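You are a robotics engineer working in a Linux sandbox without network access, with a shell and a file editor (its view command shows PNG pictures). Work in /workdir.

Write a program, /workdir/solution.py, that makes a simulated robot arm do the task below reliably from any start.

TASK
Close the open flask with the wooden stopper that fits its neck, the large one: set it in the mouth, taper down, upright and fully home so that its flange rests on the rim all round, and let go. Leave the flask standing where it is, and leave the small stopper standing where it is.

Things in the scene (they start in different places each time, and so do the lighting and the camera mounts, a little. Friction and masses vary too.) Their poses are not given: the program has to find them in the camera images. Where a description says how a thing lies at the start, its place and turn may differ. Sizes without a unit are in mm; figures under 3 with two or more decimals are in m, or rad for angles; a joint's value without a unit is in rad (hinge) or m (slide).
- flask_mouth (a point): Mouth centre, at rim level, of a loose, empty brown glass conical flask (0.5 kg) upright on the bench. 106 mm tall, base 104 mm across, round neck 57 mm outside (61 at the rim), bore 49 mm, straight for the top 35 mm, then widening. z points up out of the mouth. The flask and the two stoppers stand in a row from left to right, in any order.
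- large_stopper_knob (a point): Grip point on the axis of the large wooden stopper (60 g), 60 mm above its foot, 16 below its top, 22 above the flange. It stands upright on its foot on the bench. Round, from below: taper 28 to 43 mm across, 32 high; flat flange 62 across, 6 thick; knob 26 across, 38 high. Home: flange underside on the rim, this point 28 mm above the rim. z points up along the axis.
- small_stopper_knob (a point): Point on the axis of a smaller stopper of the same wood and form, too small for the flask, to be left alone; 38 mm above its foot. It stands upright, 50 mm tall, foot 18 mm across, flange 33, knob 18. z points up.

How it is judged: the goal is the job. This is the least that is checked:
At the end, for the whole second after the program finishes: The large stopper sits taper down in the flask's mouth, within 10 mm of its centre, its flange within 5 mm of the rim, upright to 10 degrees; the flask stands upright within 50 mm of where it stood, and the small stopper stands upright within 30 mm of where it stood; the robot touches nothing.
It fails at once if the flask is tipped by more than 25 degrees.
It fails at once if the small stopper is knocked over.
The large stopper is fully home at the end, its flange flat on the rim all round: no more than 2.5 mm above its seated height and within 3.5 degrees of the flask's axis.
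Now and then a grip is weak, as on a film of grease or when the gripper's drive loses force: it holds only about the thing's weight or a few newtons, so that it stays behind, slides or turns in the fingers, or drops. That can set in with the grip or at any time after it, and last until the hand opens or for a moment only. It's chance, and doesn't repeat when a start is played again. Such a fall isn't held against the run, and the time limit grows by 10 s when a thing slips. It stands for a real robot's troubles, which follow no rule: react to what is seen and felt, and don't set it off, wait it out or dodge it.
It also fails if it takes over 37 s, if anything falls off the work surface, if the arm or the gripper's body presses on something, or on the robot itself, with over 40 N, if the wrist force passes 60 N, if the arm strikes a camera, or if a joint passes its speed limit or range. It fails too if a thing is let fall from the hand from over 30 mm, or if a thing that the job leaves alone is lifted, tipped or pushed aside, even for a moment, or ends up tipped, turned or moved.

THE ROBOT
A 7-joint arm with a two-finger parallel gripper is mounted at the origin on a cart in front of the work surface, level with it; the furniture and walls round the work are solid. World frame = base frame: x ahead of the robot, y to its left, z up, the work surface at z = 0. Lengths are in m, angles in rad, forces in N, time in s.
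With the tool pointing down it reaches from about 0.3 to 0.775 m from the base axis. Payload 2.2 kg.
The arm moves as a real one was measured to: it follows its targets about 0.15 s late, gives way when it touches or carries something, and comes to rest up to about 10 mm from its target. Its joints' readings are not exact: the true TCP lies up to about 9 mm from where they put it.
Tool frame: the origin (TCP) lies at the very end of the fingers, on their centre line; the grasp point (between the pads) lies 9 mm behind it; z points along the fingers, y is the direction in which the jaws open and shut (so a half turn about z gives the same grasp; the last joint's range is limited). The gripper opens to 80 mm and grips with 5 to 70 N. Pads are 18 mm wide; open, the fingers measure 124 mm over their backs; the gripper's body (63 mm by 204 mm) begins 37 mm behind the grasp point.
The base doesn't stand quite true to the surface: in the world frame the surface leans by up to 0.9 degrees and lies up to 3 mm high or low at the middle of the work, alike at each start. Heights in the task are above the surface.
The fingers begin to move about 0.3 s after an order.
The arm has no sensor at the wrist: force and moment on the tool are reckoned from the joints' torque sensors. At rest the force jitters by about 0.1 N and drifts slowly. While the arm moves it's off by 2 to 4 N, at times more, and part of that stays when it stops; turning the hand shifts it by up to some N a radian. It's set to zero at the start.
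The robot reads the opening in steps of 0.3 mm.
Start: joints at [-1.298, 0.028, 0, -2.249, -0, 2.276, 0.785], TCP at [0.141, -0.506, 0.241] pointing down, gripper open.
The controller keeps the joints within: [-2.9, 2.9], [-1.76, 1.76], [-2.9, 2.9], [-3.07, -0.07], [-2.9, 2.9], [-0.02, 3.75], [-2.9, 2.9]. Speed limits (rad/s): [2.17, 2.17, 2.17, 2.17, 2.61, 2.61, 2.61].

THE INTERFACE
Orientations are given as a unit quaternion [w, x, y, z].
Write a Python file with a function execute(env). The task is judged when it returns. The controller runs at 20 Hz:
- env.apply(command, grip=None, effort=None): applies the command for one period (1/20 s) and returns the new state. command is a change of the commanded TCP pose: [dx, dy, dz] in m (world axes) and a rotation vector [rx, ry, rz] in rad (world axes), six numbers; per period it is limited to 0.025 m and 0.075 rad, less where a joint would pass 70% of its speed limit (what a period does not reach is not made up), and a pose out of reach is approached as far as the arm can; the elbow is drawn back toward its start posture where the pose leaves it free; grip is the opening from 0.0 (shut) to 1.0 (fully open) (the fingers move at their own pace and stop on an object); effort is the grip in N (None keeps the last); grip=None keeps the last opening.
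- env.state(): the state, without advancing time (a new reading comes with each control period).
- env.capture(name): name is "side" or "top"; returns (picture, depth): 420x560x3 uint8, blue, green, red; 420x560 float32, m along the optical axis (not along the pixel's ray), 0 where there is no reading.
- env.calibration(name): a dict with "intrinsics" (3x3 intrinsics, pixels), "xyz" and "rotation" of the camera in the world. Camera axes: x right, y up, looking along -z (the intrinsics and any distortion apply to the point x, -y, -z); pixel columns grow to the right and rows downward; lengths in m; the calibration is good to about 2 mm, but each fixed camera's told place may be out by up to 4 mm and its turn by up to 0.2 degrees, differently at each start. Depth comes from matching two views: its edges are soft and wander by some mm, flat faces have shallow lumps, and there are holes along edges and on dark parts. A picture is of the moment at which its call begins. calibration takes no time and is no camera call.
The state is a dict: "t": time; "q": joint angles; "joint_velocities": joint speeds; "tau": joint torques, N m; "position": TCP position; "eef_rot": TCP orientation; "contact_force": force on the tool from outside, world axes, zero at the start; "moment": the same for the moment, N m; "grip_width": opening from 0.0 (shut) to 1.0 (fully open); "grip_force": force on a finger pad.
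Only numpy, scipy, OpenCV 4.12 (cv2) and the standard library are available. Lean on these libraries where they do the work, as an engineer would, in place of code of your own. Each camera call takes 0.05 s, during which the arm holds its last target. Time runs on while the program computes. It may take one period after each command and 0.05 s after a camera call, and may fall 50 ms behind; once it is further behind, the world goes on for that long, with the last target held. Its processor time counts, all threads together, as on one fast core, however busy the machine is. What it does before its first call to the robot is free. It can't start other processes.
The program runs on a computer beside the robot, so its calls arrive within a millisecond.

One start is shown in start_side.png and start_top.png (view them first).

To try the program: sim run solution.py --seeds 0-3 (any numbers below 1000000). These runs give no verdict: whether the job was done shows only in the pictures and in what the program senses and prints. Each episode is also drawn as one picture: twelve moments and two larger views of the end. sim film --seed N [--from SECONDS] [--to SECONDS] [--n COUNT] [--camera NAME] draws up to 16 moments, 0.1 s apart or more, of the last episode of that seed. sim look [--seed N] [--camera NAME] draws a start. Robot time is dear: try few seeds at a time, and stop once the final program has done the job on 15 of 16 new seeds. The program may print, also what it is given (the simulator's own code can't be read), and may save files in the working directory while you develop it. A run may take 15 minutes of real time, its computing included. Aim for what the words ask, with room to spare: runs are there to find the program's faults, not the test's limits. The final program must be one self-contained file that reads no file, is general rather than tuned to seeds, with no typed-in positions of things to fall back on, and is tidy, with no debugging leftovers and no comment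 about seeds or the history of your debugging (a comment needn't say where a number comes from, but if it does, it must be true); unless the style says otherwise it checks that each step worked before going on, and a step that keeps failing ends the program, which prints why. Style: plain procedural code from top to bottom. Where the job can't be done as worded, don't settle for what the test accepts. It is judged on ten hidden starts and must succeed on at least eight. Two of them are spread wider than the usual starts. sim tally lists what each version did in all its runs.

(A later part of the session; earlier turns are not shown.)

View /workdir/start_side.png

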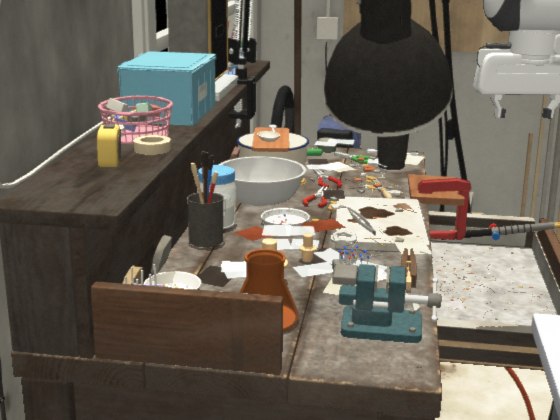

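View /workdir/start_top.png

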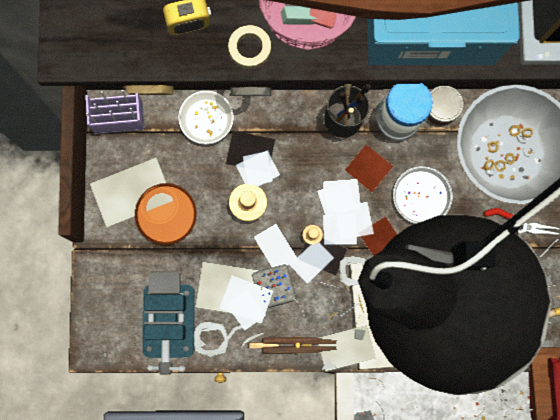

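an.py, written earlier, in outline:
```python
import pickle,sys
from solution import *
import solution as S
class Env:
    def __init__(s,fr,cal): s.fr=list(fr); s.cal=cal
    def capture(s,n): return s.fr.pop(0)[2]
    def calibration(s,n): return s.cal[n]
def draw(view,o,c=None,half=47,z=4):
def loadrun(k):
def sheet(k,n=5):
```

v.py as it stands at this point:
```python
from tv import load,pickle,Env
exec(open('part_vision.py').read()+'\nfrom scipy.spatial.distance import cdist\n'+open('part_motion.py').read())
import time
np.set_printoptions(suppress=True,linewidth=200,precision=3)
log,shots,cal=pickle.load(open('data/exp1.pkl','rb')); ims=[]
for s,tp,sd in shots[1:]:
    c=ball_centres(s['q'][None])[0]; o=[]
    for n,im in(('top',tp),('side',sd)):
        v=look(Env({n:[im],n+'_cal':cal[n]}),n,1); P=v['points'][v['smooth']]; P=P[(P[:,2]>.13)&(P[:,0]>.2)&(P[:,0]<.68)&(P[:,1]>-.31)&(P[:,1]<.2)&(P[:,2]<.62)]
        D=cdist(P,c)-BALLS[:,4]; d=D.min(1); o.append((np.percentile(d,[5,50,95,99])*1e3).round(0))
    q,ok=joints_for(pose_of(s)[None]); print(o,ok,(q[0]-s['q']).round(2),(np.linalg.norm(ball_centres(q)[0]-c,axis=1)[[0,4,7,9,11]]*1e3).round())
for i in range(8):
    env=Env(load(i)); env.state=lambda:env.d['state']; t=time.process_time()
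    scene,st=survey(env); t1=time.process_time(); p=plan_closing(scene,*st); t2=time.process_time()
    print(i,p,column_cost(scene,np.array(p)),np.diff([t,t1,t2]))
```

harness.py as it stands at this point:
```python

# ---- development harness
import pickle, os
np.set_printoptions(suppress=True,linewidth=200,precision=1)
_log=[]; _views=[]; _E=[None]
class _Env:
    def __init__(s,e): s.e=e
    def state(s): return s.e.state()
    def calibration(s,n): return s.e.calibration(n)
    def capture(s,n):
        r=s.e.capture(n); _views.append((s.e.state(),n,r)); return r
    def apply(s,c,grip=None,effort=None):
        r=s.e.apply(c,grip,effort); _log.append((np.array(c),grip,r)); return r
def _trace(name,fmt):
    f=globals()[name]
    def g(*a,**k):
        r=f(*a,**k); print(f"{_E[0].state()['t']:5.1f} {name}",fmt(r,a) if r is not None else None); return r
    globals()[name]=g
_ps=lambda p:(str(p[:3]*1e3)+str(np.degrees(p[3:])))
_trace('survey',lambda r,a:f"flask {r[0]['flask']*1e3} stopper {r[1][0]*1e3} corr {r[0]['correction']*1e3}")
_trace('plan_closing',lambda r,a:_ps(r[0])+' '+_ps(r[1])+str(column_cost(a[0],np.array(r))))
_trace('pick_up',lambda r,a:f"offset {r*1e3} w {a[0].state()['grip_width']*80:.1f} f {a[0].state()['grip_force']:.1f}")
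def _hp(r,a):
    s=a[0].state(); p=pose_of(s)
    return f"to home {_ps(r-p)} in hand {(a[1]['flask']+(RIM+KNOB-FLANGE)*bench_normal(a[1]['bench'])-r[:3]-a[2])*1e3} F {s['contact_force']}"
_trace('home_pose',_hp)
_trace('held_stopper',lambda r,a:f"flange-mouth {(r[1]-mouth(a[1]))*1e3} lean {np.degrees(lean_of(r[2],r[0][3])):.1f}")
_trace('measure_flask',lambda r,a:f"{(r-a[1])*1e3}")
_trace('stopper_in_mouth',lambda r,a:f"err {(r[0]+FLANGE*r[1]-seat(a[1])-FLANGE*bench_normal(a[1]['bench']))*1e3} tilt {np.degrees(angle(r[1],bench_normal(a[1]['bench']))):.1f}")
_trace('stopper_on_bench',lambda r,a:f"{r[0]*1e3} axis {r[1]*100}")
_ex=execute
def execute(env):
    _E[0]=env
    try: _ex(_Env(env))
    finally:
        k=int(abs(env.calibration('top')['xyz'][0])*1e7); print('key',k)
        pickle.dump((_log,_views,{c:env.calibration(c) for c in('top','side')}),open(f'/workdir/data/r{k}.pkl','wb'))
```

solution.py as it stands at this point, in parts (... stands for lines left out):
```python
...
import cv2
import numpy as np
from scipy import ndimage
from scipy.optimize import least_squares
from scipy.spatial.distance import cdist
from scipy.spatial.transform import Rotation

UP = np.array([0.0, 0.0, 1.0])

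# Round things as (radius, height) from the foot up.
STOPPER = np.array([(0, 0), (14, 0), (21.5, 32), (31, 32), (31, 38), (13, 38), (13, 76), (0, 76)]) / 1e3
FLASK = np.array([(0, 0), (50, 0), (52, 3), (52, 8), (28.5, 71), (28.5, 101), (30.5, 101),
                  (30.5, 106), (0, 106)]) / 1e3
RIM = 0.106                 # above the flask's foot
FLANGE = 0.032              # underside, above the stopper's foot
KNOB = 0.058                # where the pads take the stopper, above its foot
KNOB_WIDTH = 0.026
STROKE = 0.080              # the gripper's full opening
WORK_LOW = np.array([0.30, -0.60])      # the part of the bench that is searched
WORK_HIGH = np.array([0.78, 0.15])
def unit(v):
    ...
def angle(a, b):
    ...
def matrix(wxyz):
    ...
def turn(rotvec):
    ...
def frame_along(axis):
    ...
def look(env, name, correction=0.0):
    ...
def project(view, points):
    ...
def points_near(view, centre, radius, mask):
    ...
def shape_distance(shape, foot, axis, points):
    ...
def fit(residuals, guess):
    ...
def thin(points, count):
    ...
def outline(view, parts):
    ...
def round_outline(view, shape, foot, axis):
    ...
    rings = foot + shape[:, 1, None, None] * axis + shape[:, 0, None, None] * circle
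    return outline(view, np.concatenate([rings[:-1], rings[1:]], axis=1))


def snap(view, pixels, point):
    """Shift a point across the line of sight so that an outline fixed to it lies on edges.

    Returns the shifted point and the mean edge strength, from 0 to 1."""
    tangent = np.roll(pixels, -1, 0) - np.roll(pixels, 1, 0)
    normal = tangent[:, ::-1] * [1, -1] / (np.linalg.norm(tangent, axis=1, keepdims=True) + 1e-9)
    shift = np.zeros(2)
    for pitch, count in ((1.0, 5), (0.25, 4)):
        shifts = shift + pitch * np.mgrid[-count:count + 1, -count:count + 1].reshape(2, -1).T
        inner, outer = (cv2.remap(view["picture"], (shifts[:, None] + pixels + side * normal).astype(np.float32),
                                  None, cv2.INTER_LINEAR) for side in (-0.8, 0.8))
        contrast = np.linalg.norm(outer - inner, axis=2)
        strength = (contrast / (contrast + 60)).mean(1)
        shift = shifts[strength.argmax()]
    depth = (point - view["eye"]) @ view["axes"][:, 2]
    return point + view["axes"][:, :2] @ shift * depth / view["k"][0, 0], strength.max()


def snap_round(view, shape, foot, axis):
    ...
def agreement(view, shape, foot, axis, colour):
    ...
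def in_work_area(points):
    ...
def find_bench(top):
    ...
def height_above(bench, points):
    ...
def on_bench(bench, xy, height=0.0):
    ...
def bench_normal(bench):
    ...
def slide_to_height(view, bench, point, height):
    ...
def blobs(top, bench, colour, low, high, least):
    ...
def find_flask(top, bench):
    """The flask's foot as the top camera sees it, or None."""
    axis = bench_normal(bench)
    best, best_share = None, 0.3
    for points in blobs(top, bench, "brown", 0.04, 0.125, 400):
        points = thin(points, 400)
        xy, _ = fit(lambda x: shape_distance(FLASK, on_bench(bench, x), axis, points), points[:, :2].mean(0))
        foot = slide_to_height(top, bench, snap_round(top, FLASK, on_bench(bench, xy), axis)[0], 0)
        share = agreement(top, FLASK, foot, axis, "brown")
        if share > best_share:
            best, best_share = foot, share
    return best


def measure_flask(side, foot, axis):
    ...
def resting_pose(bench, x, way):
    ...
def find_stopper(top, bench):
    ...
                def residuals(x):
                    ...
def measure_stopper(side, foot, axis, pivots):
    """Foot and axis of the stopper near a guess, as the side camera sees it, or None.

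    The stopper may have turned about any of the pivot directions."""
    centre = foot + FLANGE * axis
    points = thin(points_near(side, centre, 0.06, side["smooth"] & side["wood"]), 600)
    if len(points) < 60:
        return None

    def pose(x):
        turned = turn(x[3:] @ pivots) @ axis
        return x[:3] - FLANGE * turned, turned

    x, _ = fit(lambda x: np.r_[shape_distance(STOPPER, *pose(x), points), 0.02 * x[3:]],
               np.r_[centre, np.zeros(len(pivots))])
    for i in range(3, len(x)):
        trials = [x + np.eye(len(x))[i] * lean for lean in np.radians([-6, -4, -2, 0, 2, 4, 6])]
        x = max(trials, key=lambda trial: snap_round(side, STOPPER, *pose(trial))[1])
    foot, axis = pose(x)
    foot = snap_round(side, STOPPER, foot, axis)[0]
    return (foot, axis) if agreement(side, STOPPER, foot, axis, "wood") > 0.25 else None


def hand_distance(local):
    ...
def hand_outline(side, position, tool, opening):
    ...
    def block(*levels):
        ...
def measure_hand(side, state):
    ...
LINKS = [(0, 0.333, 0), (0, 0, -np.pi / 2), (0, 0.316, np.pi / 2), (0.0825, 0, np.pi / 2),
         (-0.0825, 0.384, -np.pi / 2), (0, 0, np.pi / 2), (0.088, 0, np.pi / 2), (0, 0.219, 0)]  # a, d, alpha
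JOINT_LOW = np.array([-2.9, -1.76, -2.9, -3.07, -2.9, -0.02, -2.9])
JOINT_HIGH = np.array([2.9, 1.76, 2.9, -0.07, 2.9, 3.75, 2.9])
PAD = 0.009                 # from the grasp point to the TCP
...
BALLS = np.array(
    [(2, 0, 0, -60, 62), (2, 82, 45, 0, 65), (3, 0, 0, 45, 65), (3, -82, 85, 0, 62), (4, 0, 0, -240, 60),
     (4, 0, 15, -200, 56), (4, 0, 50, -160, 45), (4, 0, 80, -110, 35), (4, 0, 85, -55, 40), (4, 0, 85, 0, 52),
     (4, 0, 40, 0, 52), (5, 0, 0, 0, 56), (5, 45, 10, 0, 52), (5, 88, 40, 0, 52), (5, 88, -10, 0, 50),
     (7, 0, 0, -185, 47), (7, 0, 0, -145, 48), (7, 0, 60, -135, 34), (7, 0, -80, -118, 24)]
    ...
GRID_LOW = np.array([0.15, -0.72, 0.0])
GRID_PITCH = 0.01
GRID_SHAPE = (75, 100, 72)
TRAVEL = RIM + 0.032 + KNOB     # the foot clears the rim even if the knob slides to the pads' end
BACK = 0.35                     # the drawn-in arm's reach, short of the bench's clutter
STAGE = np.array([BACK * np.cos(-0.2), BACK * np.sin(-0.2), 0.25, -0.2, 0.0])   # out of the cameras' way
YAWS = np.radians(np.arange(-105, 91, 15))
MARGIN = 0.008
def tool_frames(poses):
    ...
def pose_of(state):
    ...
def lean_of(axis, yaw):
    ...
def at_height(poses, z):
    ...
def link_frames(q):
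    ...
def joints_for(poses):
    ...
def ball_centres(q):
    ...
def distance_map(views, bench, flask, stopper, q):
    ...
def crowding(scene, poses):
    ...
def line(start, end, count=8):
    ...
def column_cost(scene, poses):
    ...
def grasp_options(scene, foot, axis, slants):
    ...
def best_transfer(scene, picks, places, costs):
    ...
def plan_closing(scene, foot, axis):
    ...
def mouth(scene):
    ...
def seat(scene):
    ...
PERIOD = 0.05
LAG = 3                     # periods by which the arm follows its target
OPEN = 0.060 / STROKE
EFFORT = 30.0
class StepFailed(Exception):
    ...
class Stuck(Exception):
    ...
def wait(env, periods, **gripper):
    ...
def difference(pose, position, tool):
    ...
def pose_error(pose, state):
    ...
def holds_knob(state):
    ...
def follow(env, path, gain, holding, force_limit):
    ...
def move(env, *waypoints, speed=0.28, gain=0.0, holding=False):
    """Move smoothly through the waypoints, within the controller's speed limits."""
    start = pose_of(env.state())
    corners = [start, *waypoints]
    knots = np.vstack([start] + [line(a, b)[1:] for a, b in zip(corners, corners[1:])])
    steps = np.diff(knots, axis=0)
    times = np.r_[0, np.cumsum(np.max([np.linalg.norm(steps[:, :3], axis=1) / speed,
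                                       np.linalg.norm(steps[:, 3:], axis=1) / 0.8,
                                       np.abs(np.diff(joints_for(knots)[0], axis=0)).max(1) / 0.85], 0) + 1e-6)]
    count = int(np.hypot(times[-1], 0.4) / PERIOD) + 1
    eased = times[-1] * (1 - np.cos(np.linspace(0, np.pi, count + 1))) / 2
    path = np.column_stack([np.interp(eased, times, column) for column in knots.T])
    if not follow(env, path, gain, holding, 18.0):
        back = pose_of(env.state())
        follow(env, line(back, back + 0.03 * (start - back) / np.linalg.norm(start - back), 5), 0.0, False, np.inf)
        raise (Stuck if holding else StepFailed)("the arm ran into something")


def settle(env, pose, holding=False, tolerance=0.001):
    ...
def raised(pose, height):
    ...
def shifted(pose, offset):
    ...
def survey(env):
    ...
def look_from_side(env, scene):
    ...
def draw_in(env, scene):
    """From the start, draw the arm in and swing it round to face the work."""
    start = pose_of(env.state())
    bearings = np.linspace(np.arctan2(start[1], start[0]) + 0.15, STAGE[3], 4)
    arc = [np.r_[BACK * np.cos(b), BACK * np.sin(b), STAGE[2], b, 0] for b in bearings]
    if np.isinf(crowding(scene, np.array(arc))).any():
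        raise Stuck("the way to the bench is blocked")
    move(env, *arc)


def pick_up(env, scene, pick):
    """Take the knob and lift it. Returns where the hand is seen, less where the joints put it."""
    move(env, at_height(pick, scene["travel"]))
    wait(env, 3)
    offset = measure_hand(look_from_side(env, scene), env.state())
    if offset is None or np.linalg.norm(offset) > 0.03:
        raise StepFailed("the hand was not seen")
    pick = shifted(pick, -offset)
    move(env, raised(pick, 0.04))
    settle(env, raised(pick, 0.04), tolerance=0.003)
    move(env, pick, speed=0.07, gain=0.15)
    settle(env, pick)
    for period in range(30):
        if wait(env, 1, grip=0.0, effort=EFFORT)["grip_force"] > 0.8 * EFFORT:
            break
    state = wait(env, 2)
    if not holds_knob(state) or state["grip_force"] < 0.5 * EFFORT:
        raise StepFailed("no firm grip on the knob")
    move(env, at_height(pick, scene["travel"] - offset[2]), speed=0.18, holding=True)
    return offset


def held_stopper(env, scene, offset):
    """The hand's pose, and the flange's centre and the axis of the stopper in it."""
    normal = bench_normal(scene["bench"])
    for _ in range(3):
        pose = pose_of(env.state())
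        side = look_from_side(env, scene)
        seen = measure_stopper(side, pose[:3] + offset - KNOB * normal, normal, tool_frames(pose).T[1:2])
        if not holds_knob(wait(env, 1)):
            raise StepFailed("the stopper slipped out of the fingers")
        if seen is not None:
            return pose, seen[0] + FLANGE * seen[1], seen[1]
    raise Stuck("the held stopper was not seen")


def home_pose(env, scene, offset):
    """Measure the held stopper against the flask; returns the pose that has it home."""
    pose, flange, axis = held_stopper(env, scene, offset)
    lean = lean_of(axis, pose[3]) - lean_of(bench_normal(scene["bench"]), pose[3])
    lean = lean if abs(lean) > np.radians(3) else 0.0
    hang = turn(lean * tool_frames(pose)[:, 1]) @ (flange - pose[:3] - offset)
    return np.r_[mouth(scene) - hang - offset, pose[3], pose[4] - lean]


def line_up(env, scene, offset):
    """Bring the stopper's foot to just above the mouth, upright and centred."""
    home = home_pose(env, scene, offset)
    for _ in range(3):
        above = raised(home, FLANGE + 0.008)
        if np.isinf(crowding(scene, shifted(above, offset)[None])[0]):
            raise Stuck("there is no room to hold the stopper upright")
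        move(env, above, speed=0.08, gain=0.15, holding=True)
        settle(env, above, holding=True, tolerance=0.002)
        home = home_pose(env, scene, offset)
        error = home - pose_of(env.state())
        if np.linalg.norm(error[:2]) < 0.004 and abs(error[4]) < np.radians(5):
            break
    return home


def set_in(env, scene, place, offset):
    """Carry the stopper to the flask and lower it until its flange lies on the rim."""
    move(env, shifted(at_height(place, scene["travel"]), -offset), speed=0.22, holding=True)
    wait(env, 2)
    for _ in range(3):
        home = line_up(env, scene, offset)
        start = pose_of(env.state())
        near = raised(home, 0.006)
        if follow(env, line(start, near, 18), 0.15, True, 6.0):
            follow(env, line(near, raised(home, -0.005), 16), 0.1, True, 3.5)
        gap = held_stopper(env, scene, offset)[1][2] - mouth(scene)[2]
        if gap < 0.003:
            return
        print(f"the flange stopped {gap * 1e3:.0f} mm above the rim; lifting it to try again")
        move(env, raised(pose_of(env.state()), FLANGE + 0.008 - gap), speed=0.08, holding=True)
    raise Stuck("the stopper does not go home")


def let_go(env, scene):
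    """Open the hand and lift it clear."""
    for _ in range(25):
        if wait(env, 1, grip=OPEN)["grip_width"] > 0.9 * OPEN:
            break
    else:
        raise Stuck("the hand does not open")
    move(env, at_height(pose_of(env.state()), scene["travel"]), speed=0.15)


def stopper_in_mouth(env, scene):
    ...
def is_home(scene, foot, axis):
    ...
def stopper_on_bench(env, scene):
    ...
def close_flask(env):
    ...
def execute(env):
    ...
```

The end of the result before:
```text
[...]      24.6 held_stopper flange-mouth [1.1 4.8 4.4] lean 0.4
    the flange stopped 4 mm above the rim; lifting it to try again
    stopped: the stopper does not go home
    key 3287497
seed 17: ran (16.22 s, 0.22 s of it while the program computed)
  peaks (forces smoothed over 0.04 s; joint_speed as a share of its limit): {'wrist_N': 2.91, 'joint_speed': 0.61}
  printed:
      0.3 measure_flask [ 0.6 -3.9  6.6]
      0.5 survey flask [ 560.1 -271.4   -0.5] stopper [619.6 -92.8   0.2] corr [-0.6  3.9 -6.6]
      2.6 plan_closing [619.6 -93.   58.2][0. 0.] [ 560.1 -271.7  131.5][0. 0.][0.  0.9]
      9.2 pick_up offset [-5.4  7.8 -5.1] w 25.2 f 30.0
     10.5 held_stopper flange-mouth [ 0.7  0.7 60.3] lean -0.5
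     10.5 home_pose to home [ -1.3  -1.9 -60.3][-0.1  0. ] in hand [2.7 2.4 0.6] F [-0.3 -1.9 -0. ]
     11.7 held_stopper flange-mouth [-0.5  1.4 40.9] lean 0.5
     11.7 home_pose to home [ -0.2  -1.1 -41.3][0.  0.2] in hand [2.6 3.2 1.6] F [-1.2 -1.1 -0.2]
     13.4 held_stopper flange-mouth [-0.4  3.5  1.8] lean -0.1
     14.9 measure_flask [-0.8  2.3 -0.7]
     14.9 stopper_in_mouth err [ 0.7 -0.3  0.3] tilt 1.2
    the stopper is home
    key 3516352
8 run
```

```bash
cd /workdir; python3 an.py 3287497 3322280 3318263 3354724; python3 -c "
from an import *
trace(3287497,14.6,16.6,2); print(); trace(3322280,7,9.6,2); print(); trace(3318263,13.2,14.2,2)"
```

View /workdir/pics/z.png

```text
14.66 [ 482.2 -191.1  138.3] cmd-pos [ 3.8  0.8 -3.4] F [ 0.3  1.5 -0.1] w 25.2 f 29.8 None
14.76 [ 482.1 -190.9  136.4] cmd-pos [ 3.9  0.9 -2.2] F [0.8 0.3 0.3] w 25.2 f 29.8 None
14.86 [ 482.6 -190.9  136. ] cmd-pos [ 3.5  1.  -3.2] F [1.6 0.6 1. ] w 25.2 f 29.8 None
14.96 [ 482.7 -190.6  135.8] cmd-pos [ 3.2  0.9 -4.3] F [1.3 1.1 0.4] w 25.2 f 29.8 None
15.06 [ 482.4 -190.3  135.2] cmd-pos [ 3.4  0.6 -5.3] F [ 2.   0.8 -0. ] w 25.2 f 29.8 None
15.16 [ 482.1 -190.   133.9] cmd-pos [ 3.8  0.4 -5.8] F [0.5 0.2 0.3] w 25.2 f 29.8 None
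15.26 [ 482.2 -189.9  132.9] cmd-pos [ 3.8  0.2 -6.5] F [1.1 1.2 3.2] w 25.2 f 29.8 None
15.36 [ 482.1 -189.9  132.8] cmd-pos [ 3.9  0.2 -8.4] F [1.8 1.  3.4] w 25.2 f 29.8 None
15.56 [ 482.1 -190.   132.7] cmd-pos [ 3.9  0.2 -9.3] F [1.1 0.6 5.6] w 25.2 f 29.8 None
15.66 [ 482.1 -190.   132.7] cmd-pos [ 3.9  0.2 -7.3] F [1.  0.5 5.8] w 25.2 f 29.8 None
15.76 [ 482.1 -190.   132.7] cmd-pos [ 3.9  0.2 -1.6] F [1.  0.7 5.7] w 25.2 f 29.8 None
15.86 [ 482.4 -190.   132.9] cmd-pos [3.6 0.3 6.2] F [0.8 1.4 2. ] w 25.2 f 29.8 None
15.96 [ 483.6 -190.5  133.9] cmd-pos [ 2.4  0.8 13.8] F [ 0.6  0.1 -1.7] w 25.2 f 29.8 None
16.06 [ 486.4 -191.5  137.6] cmd-pos [-0.5  1.8 17.1] F [ 1.3  0.6 -2.2] w 25.2 f 29.8 None
16.16 [ 488.5 -192.3  144.3] cmd-pos [-2.6  2.6 14.4] F [ 0.8  1.5 -1. ] w 25.2 f 29.8 None
16.26 [ 489.1 -192.6  151.6] cmd-pos [-3.3  2.9  7.7] F [ 1.6  1.  -1.4] w 25.2 f 29.8 None
16.36 [ 489.  -192.7  156. ] cmd-pos [-3.2  3.1  3.3] F [ 1.8  0.6 -1. ] w 25.2 f 29.8 None
16.56 [ 488.6 -192.6  156.5] cmd-pos [-3.   3.   3.2] F [ 1.3  1.5 -1.9] w 25.2 f 29.8 None

7.08 [535.4  19.9  59.5] cmd-pos [11.   1.5 -1.1] F [-0.3 -1.4  1.9] w 59.9 f 0.0 None
7.17 [539.   19.8  59.9] cmd-pos [ 7.5  1.7 -0.4] F [-0.3 -0.6  1.6] w 59.9 f 0.0 None
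7.28 [541.1  19.9  61.2] cmd-pos [ 4.2  1.8 -0.8] F [-0.7 -0.5  1.1] w 59.9 f 0.0 None
7.38 [541.5  20.1  61.4] cmd-pos [ 1.9  1.6 -0.6] F [-1.7 -0.3  0.6] w 59.9 f 0.0 None
7.47 [541.4  20.3  61.3] cmd-pos [ 0.   1.4 -0.2] F [-1.9 -0.3  0.9] w 59.9 f 0.0 None
7.58 [541.4  20.2  61.3] cmd-pos [-1.9  1.4  0.3] F [-1.6  0.2  1.4] w 59.9 f 0.0 None
7.67 [541.1  20.1  61. ] cmd-pos [-3.4  1.6  1. ] F [-1.4  0.2  1.3] w 59.9 f 0.0 None
7.78 [540.   20.   60.4] cmd-pos [-4.   1.6  2.1] F [-0.5 -0.3  0.9] w 59.9 f 0.0 None
7.88 [538.8  20.1  59.9] cmd-pos [-4.   1.6  3.5] F [ 0.1 -0.2  1.3] w 59.9 f 0.0 None
7.97 [538.   20.1  59.5] cmd-pos [-3.8  1.6  4.9] F [-0.8  0.4  1. ] w 59.9 f 0.0 None
8.07 [537.5  20.2  59.3] cmd-pos [-3.8  1.4  6.2] F [-0.4 -0.3  1.1] w 59.9 f 0.0 None
8.18 [537.3  20.2  59.4] cmd-pos [-3.8  1.4  7.3] F [ 0.1 -0.3  1.6] w 59.9 f 0.0 None
8.28 [537.5  20.2  60.1] cmd-pos [-4.1  1.3  7.2] F [-0.4  0.1  1.9] w 59.9 f 0.0 0.0
8.38 [537.7  20.2  61.3] cmd-pos [-4.3  1.4  6. ] F [-0.2 -0.6  0.9] w 59.9 f 0.0 0.0
8.47 [537.5  20.1  62. ] cmd-pos [-4.1  1.5  5.3] F [ 0.3 -0.4  0.8] w 59.9 f 0.0 0.0
8.57 [537.3  20.1  62.1] cmd-pos [-3.9  1.5  5.2] F [0.2 0.  0.7] w 57.8 f 0.0 0.0
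8.68 [537.1  20.1  61.9] cmd-pos [-3.7  1.5  5.4] F [0.1 0.  0.6] w 49.3 f 0.0 0.0
8.78 [537.1  20.1  61.9] cmd-pos [-3.7  1.5  5.4] F [-0.1 -0.2  0.9] w 39.5 f 0.0 0.0
8.88 [537.   20.   61.8] cmd-pos [-3.7  1.6  5.5] F [0.  0.1 1. ] w 29.5 f 0.0 0.0
8.97 [537.   20.   61.8] cmd-pos [-3.6  1.6  5.5] F [-0.1  0.   0.9] w 25.2 f 30.0 None
9.07 [537.   20.   61.8] cmd-pos [-3.6  1.6  6.5] F [0.1 0.  1. ] w 25.2 f 30.0 None
9.18 [537.   20.1  62. ] cmd-pos [-3.6  1.5 14.5] F [0.2 0.4 0.3] w 25.5 f 4.5 None
9.28 [537.4  20.   64.4] cmd-pos [-4.1  1.6 27.2] F [-0.1 -0.  -1.3] w 25.2 f 30.1 None
9.38 [538.8  19.8  73.5] cmd-pos [-5.5  1.8 38.6] F [-1.4  0.2 -1.1] w 24.9 f 30.0 None
9.47 [541.   19.5  91.2] cmd-pos [-7.8  2.1 44.2] F [ 0.4 -0.2 -2.6] w 24.9 f 30.0 None
9.57 [542.7  19.1 115.5] cmd-pos [-9.5  2.5 43.1] F [-0.4 -0.4 -1.3] w 24.9 f 30.0 None

13.23 [ 545.4 -253.2  137.7] cmd-pos [ 3.5 -1.5 -2.3] F [0.9 0.2 0.1] w 25.2 f 30.0 None
13.33 [ 545.4 -253.3  137.6] cmd-pos [ 3.2 -1.6 -3.6] F [0.8 0.1 0.6] w 25.2 f 30.0 None
13.43 [ 545.3 -253.1  137.1] cmd-pos [ 3.2 -1.8 -4.6] F [1.6 0.8 0.5] w 25.2 f 30.0 None
13.53 [ 545.  -253.   135.7] cmd-pos [ 3.3 -2.2 -4.9] F [1.2 0.9 1.2] w 25.2 f 30.0 None
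13.63 [ 544.8 -252.9  133.8] cmd-pos [ 3.4 -2.4 -4.7] F [ 0.7 -0.8  0.7] w 25.2 f 30.0 None
13.73 [ 545.2 -253.1  133.2] cmd-pos [ 3.  -2.4 -5.7] F [ 1.4 -0.3  2. ] w 25.2 f 30.0 None
13.83 [ 545.2 -253.1  133.1] cmd-pos [ 2.8 -2.5 -7.5] F [0.4 0.4 3.3] w 25.2 f 30.0 None
13.93 [ 545.4 -253.2  133. ] cmd-pos [ 2.5 -2.5 -8.8] F [0.5 1.2 5.2] w 25.2 f 30.0 None
14.13 [ 545.6 -253.3  132.9] cmd-pos [ 2.3 -2.5 -8.8] F [0.8 1.  6.2] w 25.2 f 30.0 0.75
```

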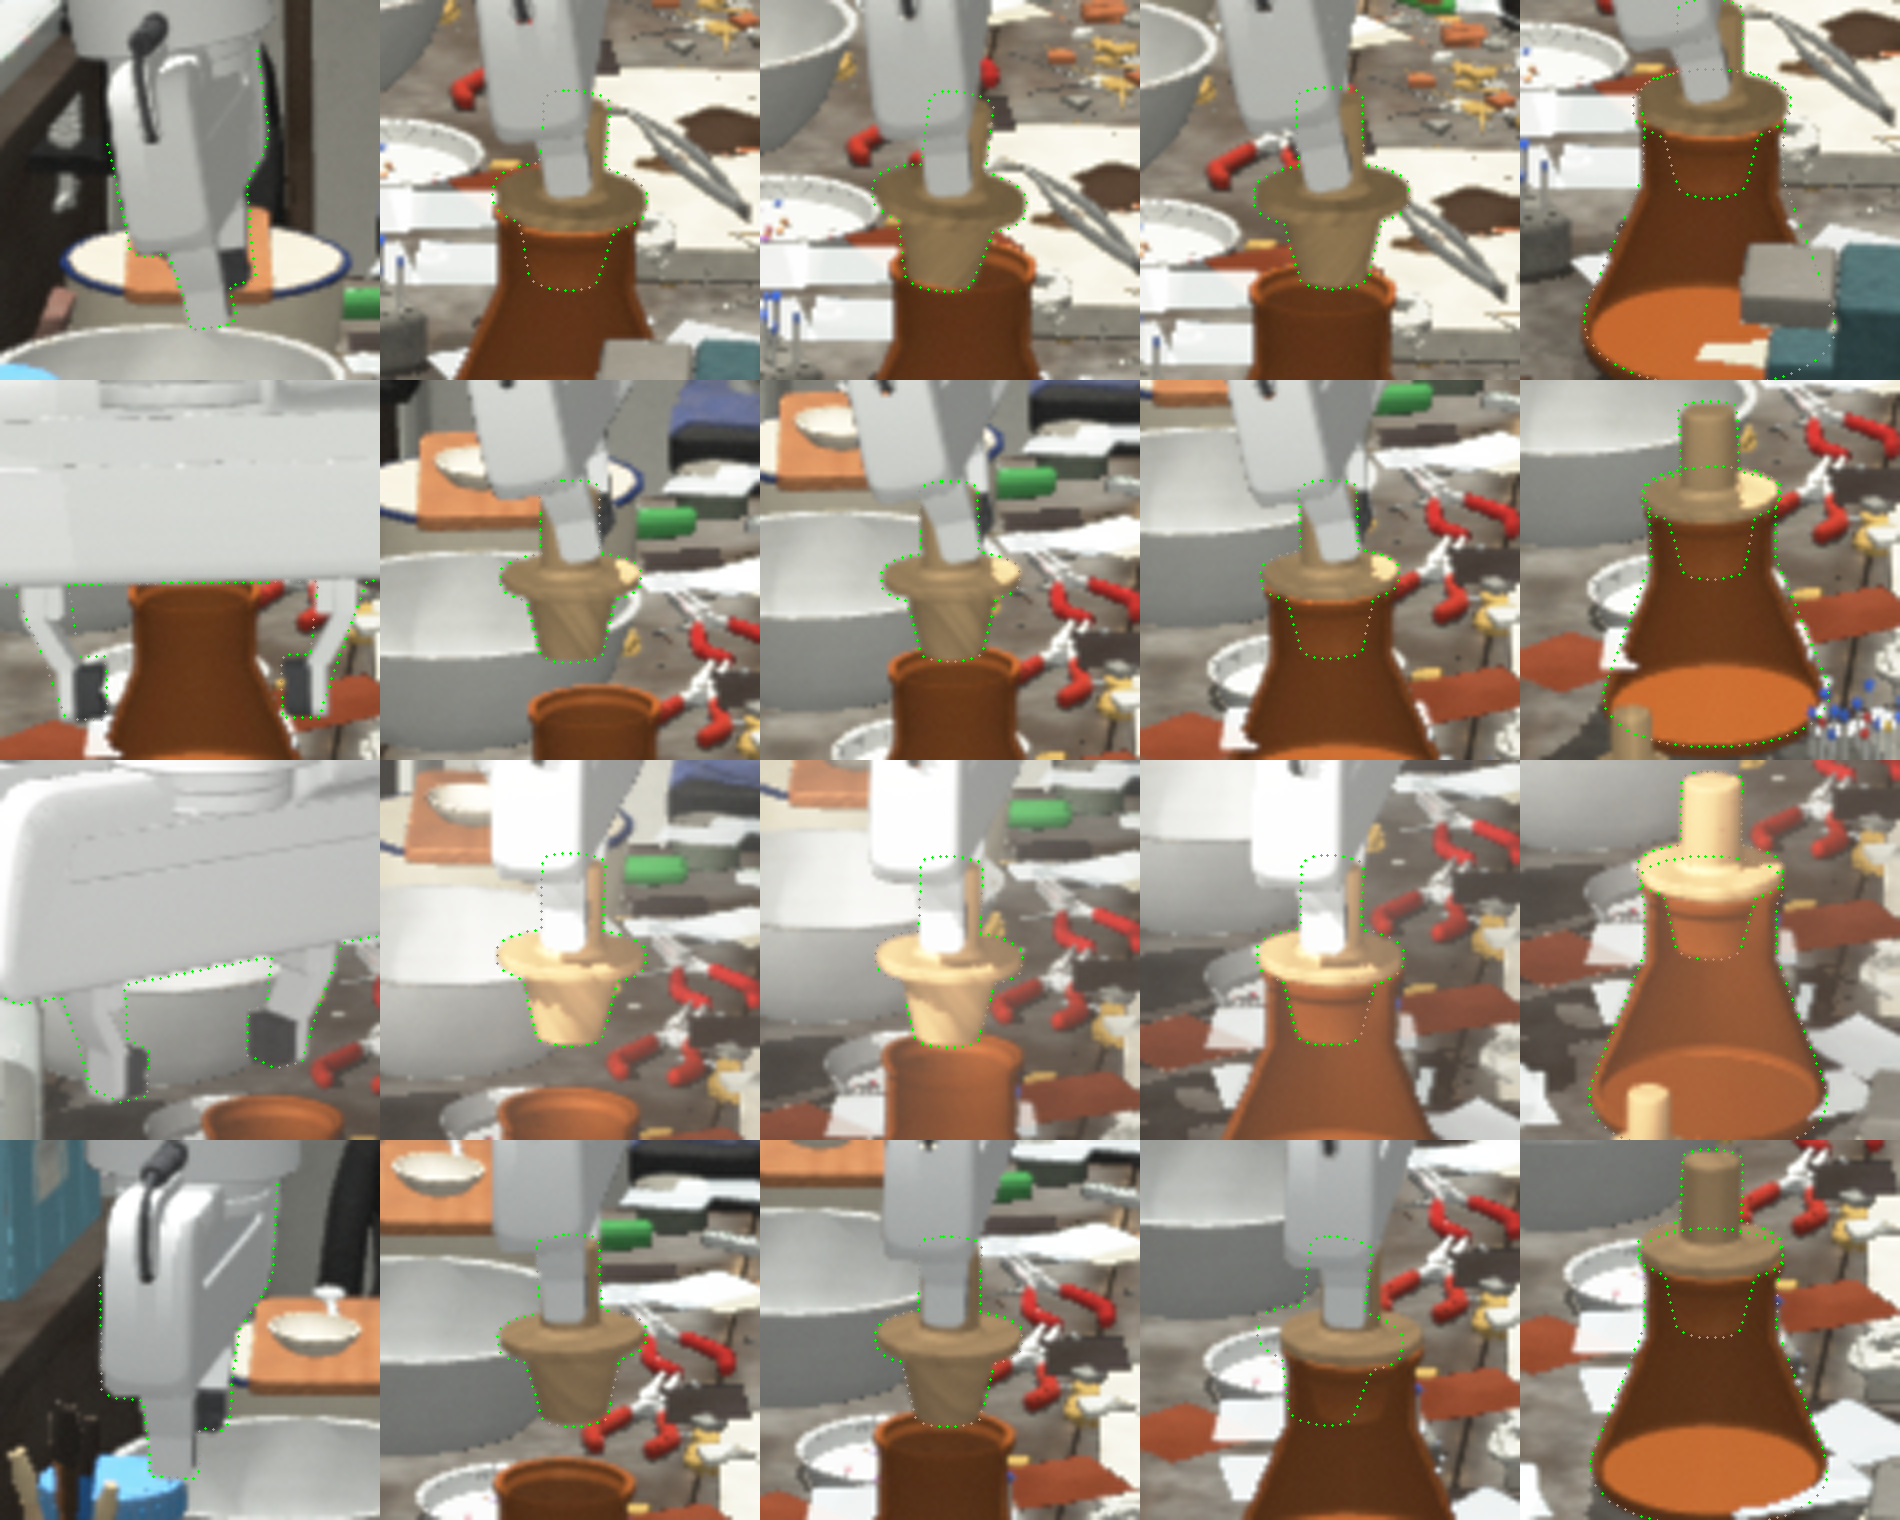

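```bash
cd /workdir; cat > v.py <<'E'
from an import *
import glob
for f in sorted(glob.glob('data/r*.pkl')):
    k=f[6:-4]; log,scene,st,V,s0=loadrun(k); n=bench_normal(scene['bench'])
    r=measure_stopper(s0,*st,np.eye(3)[1:2])
    s,_,v=V[0]; off=measure_hand(v,s); o=f"{k} side-top st {None if r is None else (r[0]+FLANGE*r[1]-st[0]-FLANGE*n)*1e3} yaw {np.degrees(pose_of(s)[3]):.0f} off {off*1e3}"
    for s,_,v in V[1:3]:
        p=pose_of(s); h=measure_hand(v,s); r=measure_stopper(v,p[:3]+off-KNOB*n,n,tool_frames(p).T[1:2])
        o+=f" | hand {h*1e3} st-hand {(r[0]+FLANGE*r[1]+(KNOB-FLANGE)*n-p[:3]-h)*1e3}"
    print(o)
# radial profile of the flask in the top view, and stopper depth residuals
rows=[]
for f in sorted(glob.glob('data/r*.pkl')):
    log,views,cal=pickle.load(open(f,'rb')); top=look(Env(views[:2],cal),'top'); b=find_bench(top); fl=find_flask(top,b)
    o=round_outline(top,FLASK,fl,bench_normal(b)); a=np.linspace(0,6.283,150); ring=project(top,fl+np.c_[np.cos(a)*.0475,np.sin(a)*.0475,a*0+.004])
    rows.append(draw(top,np.vstack([o,ring]),half=38,z=5))
cv2.imwrite('pics/z.png',np.vstack([np.hstack(rows[:5]),np.hstack(rows[5:10])]))
E
python3 v.py
```

View /workdir/pics/z.png

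```text
3287497 side-top st [-0.3  2.6  3.8] yaw 0 off [-1.2  3.4 -0.4] | hand [-3.8  3.5 -2.1] st-hand [-0.9  2.9  4.6] | hand [-3.9  3.1 -2.8] st-hand [-1.   2.1  4.9]
3298569 side-top st [9.6 0.5 1.5] yaw -28 off [-3.5  8.1 -3.5] | hand [-2.5 11.6 -3.5] st-hand [ 1.8  1.9 -0.1] | hand [-2.4 11.1 -4.3] st-hand [2.4 0.4 0.1]
3318263 side-top st [-6.4  0.6  0.3] yaw -43 off [-8.5  4.5 -0.5] | hand [-6.3  5.8 -3.1] st-hand [0.9 0.1 5. ] | hand [-7.1  5.4 -1. ] st-hand [1.5 2.  3. ]
3322280 side-top st None yaw -88 off [-6.3  0.6  3.7] | hand [-3.5  1.6  3.1] st-hand [ 8.4  2.7 -1.8] | hand [-3.7  2.8  2. ] st-hand [ 7.8  2.5 -1.1]
3354724 side-top st [0.3 0.7 0.6] yaw 0 off [-0.3  8.9  0.2] | hand [-0.7  9.2 -3.2] st-hand [0.1 1.3 3.7] | hand [-0.8  7.3 -0.4] st-hand [1.5 2.4 0.9]
3384921 side-top st [ 0.1  0.5 -1.9] yaw 30 off [ 2.6  7.3 -5.9] | hand [-0.1  6.6 -2.2] st-hand [-1.2  2.6 -5.3] | hand [-0.6  6.1 -2. ] st-hand [-0.5  4.6 -6. ]
3422891 side-top st [ 0.1 -1.9 -0.4] yaw -0 off [-0.3  6.1 -5.2] | hand [-0.5  7.9 -4.5] st-hand [ 0.9  2.2 -0.1] | hand [-0.6  8.  -4.8] st-hand [ 1.1  2.  -0.4]
3516352 side-top st [ 0.2 -0.8 -0.2] yaw 0 off [-5.3  7.8 -5.1] | hand [-3.7  8.4 -6.1] st-hand [0.6 1.1 1.6] | hand [-3.8  8.2 -4.8] st-hand [0.6 2.8 1.2]
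3536081 side-top st None yaw -14 off [2.3 6.7 2.5] | hand [0.5 7.3 3.7] st-hand [0.1 3.6 0.3] | hand [0.  6.7 3.5] st-hand [ 1.9  1.8 -0.3]
3542571 side-top st [-0.8 -0.4  0.4] yaw 30 off [ 0.   1.4 -0.2] | hand [ 0.8  2.4 -1.5] st-hand [-0.3  1.8  2.5] | hand [ 1.2  2.3 -0.8] st-hand [-1.5  3.3  2.7]
```

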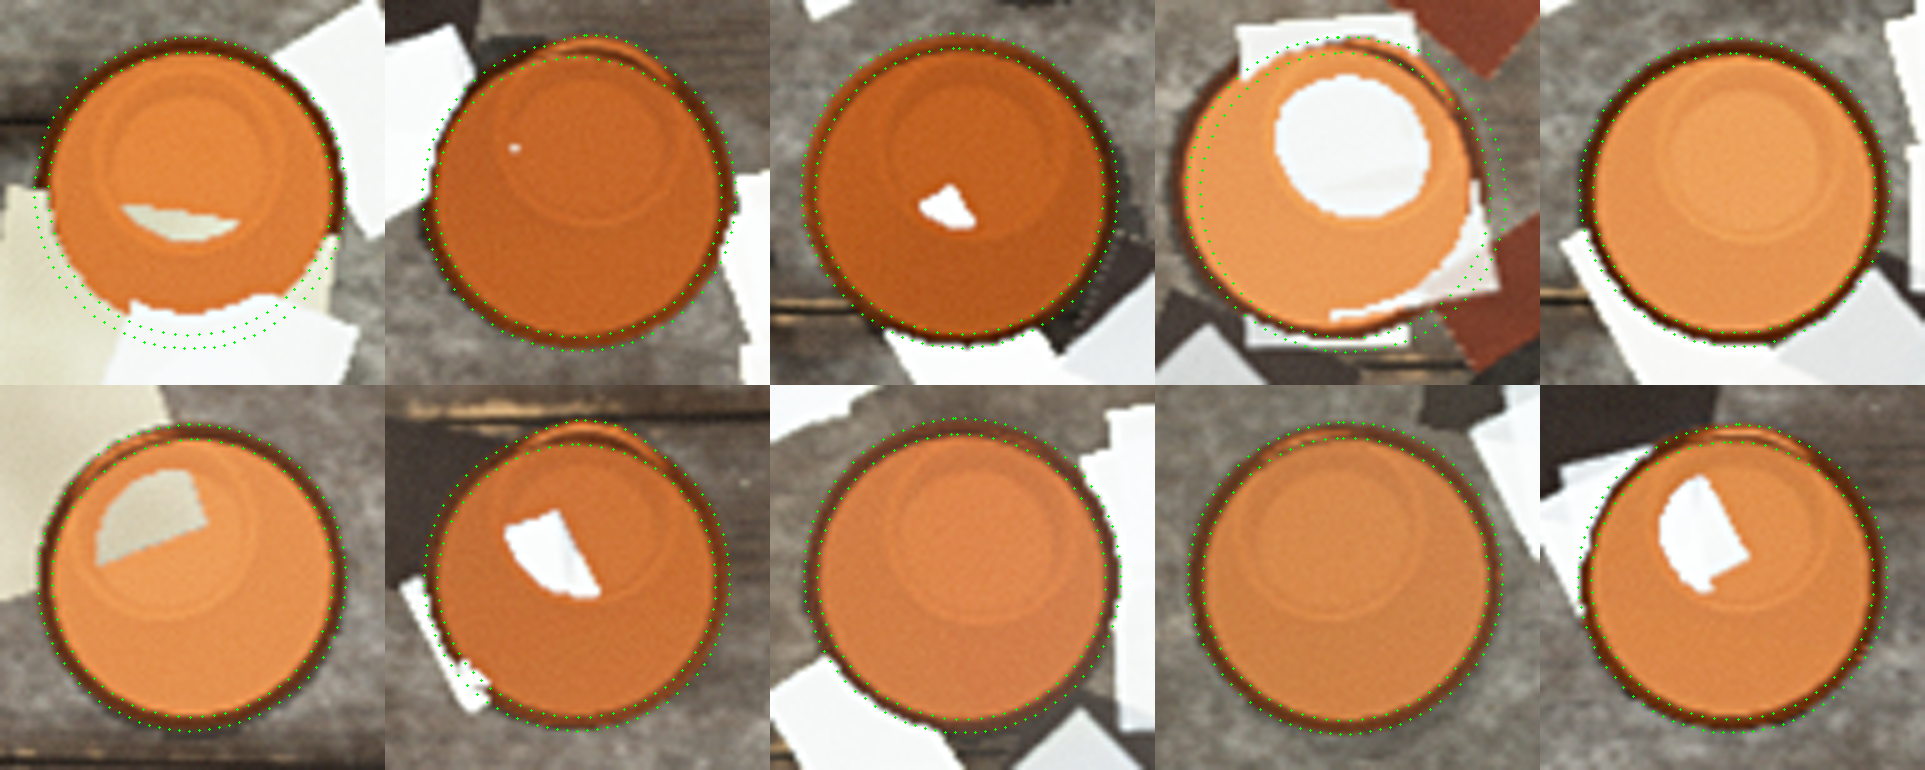

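```bash
cd /workdir; cat > v.py <<'E'
from an import *
import glob
tops=[]
for f in sorted(glob.glob('data/r*.pkl')):
    log,views,cal=pickle.load(open(f,'rb')); tops.append(look(Env(views[:2],cal),'top'))
for f in sorted(glob.glob('data/g*.pkl')):
    d=pickle.load(open(f,'rb')); tops.append(look(Env([(0,0,x) for x in d['top']],{'top':d['top_cal']}),'top'))
rows=[]
for top in tops:
    b=find_bench(top); fl=find_flask(top,b); n=bench_normal(b)
    pts=thin(min(blobs(top,b,'brown',.04,.125,400),key=lambda p:np.linalg.norm(p.mean(0)[:2]-fl[:2])),400)
    xy,_=fit(lambda x: shape_distance(FLASK, on_bench(b, x), n, pts), pts[:, :2].mean(0)); f0=on_bench(b,xy)
    FLOOR=np.array([(.0475,.003),(.0475,.004)])
    o=np.vstack([round_outline(top,FLASK,f0,n),round_outline(top,FLOOR,f0,n)])
    both=slide_to_height(top,b,snap(top,o,f0)[0],0)
    # hide paper
    pale=(top['picture'].min(2)>130)&~top['brown']; pale=cv2.dilate(pale.astype('u1'),np.ones((5,5)))>0
    o2=o[~pale[tuple(np.rint(o[:,::-1]).astype(int).T)]]
    m=slide_to_height(top,b,snap(top,o2,f0)[0],0)
    print('old',(fl-f0)[:2]*1e3,'both',(both-f0)[:2]*1e3,'masked',(m-f0)[:2]*1e3,len(o2),len(o))
    rows.append(draw(top,np.vstack([round_outline(top,FLASK,m,n),round_outline(top,FLOOR,m,n)]),half=38,z=4))
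cv2.imwrite('pics/z.png',np.vstack([np.hstack(rows[i:i+6]) for i in (0,6,12)]))
for er in (0,3,5):
  out=[]
  for f in sorted(glob.glob('data/r*.pkl')):
    k=f[6:-4]; log,scene,st,V,s0=loadrun(k); n=bench_normal(scene['bench']); s,_,v=V[0]; off=measure_hand(v,s)
    for s,_,v in V[1:3]:
        if er: v['smooth']&=cv2.erode((v['wood']&(np.linalg.norm(v['points']-s['position'],axis=2)<.09)).astype('u1'),np.ones((er,er)))>0
        p=pose_of(s); h=measure_hand(v,s) if not er else None; r=measure_stopper(v,p[:3]+off-KNOB*n,n,tool_frames(p).T[1:2])
        out.append(np.r_[(r[0]+FLANGE*r[1]+(KNOB-FLANGE)*n-p[:3]-off)*1e3,np.degrees(lean_of(r[1],p[3])-p[4])])
  out=np.array(out); print(er,out.mean(0),'pair diff',(out[::2]-out[1::2]).std(0)/1.41)
E
python3 v.py
```

View /workdir/pics/z.png

```text
old [0.4 0.8] both [0.8 0.8] masked [0.4 0.8] 118 337
old [ 1.7 -2.1] both [ 2.1 -1.3] masked [ 2.1 -0.9] 248 337
old [ 1.7 -1.6] both [ 1.3 -2.1] masked [ 0.9 -2.1] 251 342
old [-1.7 -6.5] both [ 0.8 -0.4] masked [-0.  -0.8] 114 343
old [ 0.9 -0.8] both [ 0.9 -0.8] masked [ 0.4 -0.4] 141 334
old [ 0.  -0.8] both [ 0.  -0.8] masked [ 0.  -0.8] 230 334
old [-0.  -1.3] both [ 0.4 -0.9] masked [ 0.4 -0.9] 263 328
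old [ 1.2 -0.4] both [ 0.8 -0.4] masked [ 0.8 -0.4] 246 341
old [-0.8  0. ] both [-1.3  0. ] masked [-1.3  0. ] 319 338
old [-0.  -2.1] both [-0.  -1.7] masked [ 0.4 -0.9] 220 334
old [0. 0.] both [-0.4  0. ] masked [-0.4  0. ] 267 332
old [ 0.  -0.8] both [ 0.  -0.8] masked [ 0.  -0.8] 225 334
old [-0.1 -2.1] both [-0.1 -2.1] masked [-0.1 -2.1] 275 332
old [ 0.  -0.8] both [ 0.4 -0.4] masked [ 0.4 -0.4] 256 340
old [0. 0.] both [0. 0.] masked [-0.9 -1.2] 203 340
old [-0.  -2.1] both [-0.  -1.7] masked [ 0.4 -0.9] 220 334
old [-0.8 -0.4] both [-0.8 -0.4] masked [-0.9 -0.8] 130 341
old [-0.8  0.8] both [0.  0.4] masked [0.  0.4] 229 340
0 [ 1.2  3.   0.5 -4.7] pair diff [0.5 1.1 0.4 0.8]
3 [ 1.2  2.6  0.4 -4.3] pair diff [0.5 1.  0.4 0.5]
5 [ 1.2  2.5  0.3 -4.5] pair diff [0.6 1.1 0.3 0.5]
```

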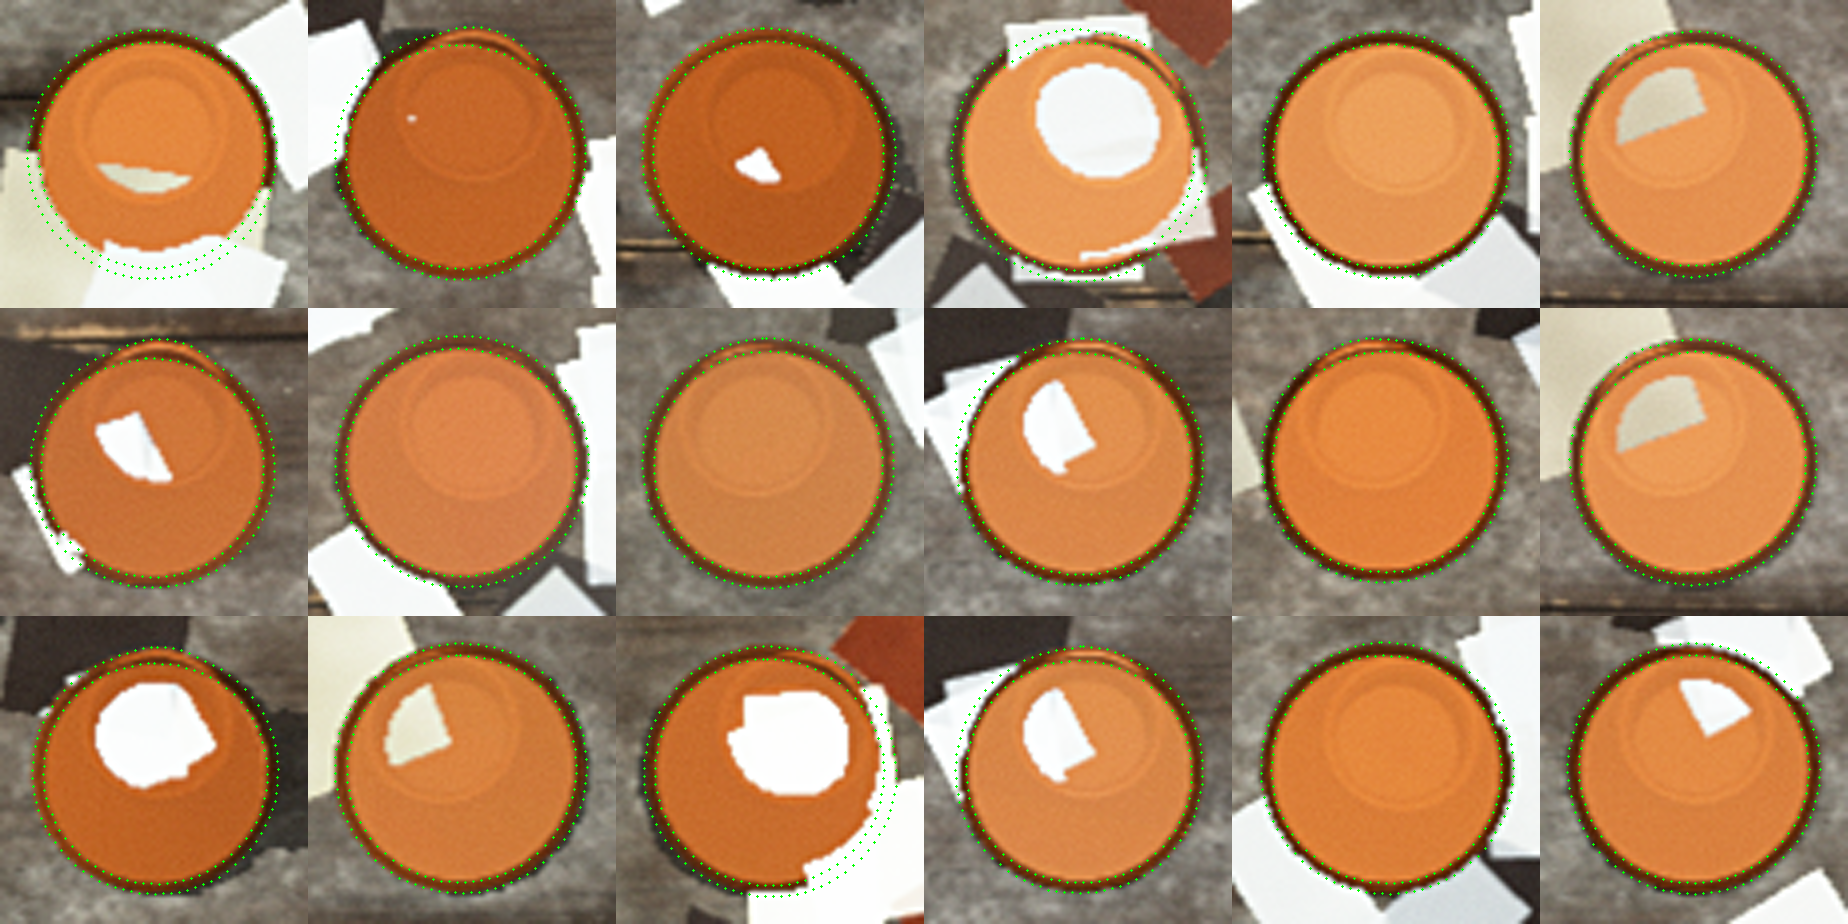

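```bash
cd /workdir; python3 - <<'E'
s=open('solution.py').read()
def rep(a,b):
    global s
    assert s.count(a)==1,a
    s=s.replace(a,b)
rep('RIM = 0.106 ','FLASK_FLOOR = np.array([(47.5, 3), (47.5, 4)]) / 1e3      # a bright disc from above\nRIM = 0.106 ')
rep('''    Returns the shifted point and the mean edge strength, from 0 to 1."""''','''    Small shifts are preferred. Returns the shifted point and the mean edge strength."""''')
rep("((1.0, 5), (0.25, 4))","((1.0, 4), (0.25, 4))")
rep("(contrast + 60)).mean(1)\n","(contrast + 60)).mean(1) * (1 - 0.01 * (shifts ** 2).sum(1))\n")
rep('''        foot = slide_to_height(top, bench, snap_round(top, FLASK, on_bench(bench, xy), axis)[0], 0)
''','''        foot = on_bench(bench, xy)
        edges = np.vstack([round_outline(top, shape, foot, axis) for shape in (FLASK, FLASK_FLOOR)])
        foot = slide_to_height(top, bench, snap(top, edges, foot)[0], 0)
''')
rep('''    points = thin(points_near(side, centre, 0.06, side["smooth"] & side["wood"]), 600)
''','''    inner = cv2.erode(side["wood"].astype(np.uint8), np.ones((3, 3))) > 0
    points = thin(points_near(side, centre, 0.06, side["smooth"] & inner), 600)
''')
rep('''    for period in range(30):
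        if wait(env, 1, grip=0.0, effort=EFFORT)["grip_force"] > 0.8 * EFFORT:
            break
    state = wait(env, 2)
    if not holds_knob(state) or state["grip_force"] < 0.5 * EFFORT:
        raise StepFailed("no firm grip on the knob")
''','''    close_hand(env)
''')
rep('''def pick_up(''','''def open_hand(env):
    for _ in range(25):
        if wait(env, 1, grip=OPEN)["grip_width"] > 0.9 * OPEN:
            return
    raise Stuck("the hand does not open")


def close_hand(env):
    """Grip the knob; if the pads report too little force, grip again."""
    for _ in range(2):
        for _ in range(25):
            if wait(env, 1, grip=0.0, effort=EFFORT)["grip_force"] > 0.8 * EFFORT:
                break
        state = wait(env, 2)
        if not holds_knob(state):
            raise StepFailed("the fingers missed the knob")
        if state["grip_force"] > 0.5 * EFFORT:
            return
        print("the grip is weak; opening the hand")
        open_hand(env)
    raise StepFailed("no firm grip on the knob")


def pick_up(''')
rep('''    for _ in range(25):
        if wait(env, 1, grip=OPEN)["grip_width"] > 0.9 * OPEN:
            break
    else:
        raise Stuck("the hand does not open")
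''','''    open_hand(env)
''')
a=s.index('def held_stopper('); b=s.index('def line_up(')
s=s[:a]+'''def home_pose(env, scene, offset):
    """Measure the held stopper against the flask; returns the pose that has it home."""
    normal = bench_normal(scene["bench"])
    for _ in range(3):
        pose = pose_of(env.state())
        grasp, jaws = pose[:3] + offset, tool_frames(pose)[:, 1]
        seen = measure_stopper(look_from_side(env, scene), grasp - KNOB * normal, normal, jaws[None])
        state = wait(env, 1)
        if not holds_knob(state) or seen is None and state["grip_force"] < 0.1:
            raise StepFailed("the stopper slipped out of the fingers")
        if seen is not None:
            foot, axis = seen
            lean = lean_of(axis, pose[3]) - lean_of(normal, pose[3])
            lean = lean if abs(lean) > np.radians(3) else 0.0
            hang = turn(lean * jaws) @ (foot + FLANGE * axis - grasp)
            return np.r_[mouth(scene) - hang - offset, pose[3], pose[4] - lean]
    raise Stuck("the held stopper was not seen")


'''+s[b:]
rep('''        gap = held_stopper(env, scene, offset)[1][2] - mouth(scene)[2]
        if gap < 0.003:
            return
''','''        gap = pose_of(wait(env, 2))[2] - home[2]
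        if gap < 0.005:
            return
''')
rep('''        move(env, raised(pose_of(env.state()), FLANGE + 0.008 - gap), speed=0.08, holding=True)
''','''        move(env, raised(start, 0.01), speed=0.04, gain=0.15, holding=True)
''')
rep('''        start = pose_of(env.state())
        near = raised(home, 0.006)
        if follow(env, line(start, near, 18), 0.15, True, 6.0):''','''        start = pose_of(env.state())
        near = raised(home, 0.006)
        if follow(env, line(start, near, 24), 0.15, True, 6.0):''')
open('solution.py','w').write(s)
h=open('harness.py').read()
h='\n'.join(l for l in h.split('\n') if 'held_stopper' not in l)
h=h.replace("_ex=execute","_trace('open_hand',None)\n_ex=execute")
open('harness.py','w').write(h)
E
cat > v.py <<'E'
from an import *
import glob,time
rng=np.random.default_rng(0); res={1:[],2:[]}
for f in sorted(glob.glob('data/r*.pkl')):
    log,scene,st,V,s0=loadrun(f[6:-4])
    for way in (1,2):
      for _ in range(12):
        while 1:
            xy=st[0][:2]+rng.random()*(scene['flask']-st[0])[:2]+rng.normal(0,.04,2); h=rng.uniform(-np.pi,np.pi)
            if np.linalg.norm(xy-scene['flask'][:2])>.085 and xy[0]<.68 and xy[1]<.03: break
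        foot,ax=resting_pose(scene['bench'],np.r_[xy,h],way); p=plan_closing(scene,foot,ax)
        c=grasp_options(scene,foot,ax,np.radians(np.arange(-156,157,12)))[2]
        res[way].append((p is not None,np.isfinite(c).any(),h,np.nan if p is None else abs(p[1][4])))
for w in res:
    r=np.array(res[w],float); print(w,r[:,:2].mean(0)*100,np.degrees(np.nanpercentile(r[:,3],[10,50,90])))
    for lo in range(-180,180,45): m=(np.degrees(r[:,2])>=lo)&(np.degrees(r[:,2])<lo+45); print('  ',lo,r[m,:2].mean(0)*100)
E
python3 v.py
```

```text
1 [39.2 60.8] [36. 48. 72.]
   -180 [38.5 61.5]
   -135 [18.8 25. ]
   -90 [23.8 66.7]
   -45 [45.5 63.6]
   0 [46.7 73.3]
   45 [42.9 57.1]
   90 [50.  64.3]
   135 [56.2 75. ]
2 [ 6.7 63.3] [72. 84. 84.]
   -180 [14.3 57.1]
   -135 [ 7.7 53.8]
   -90 [ 6.7 53.3]
   -45 [ 0.  58.8]
   0 [ 5.3 78.9]
   45 [11.8 52.9]
   90 [ 0.  83.3]
   135 [ 7.7 69.2]
```

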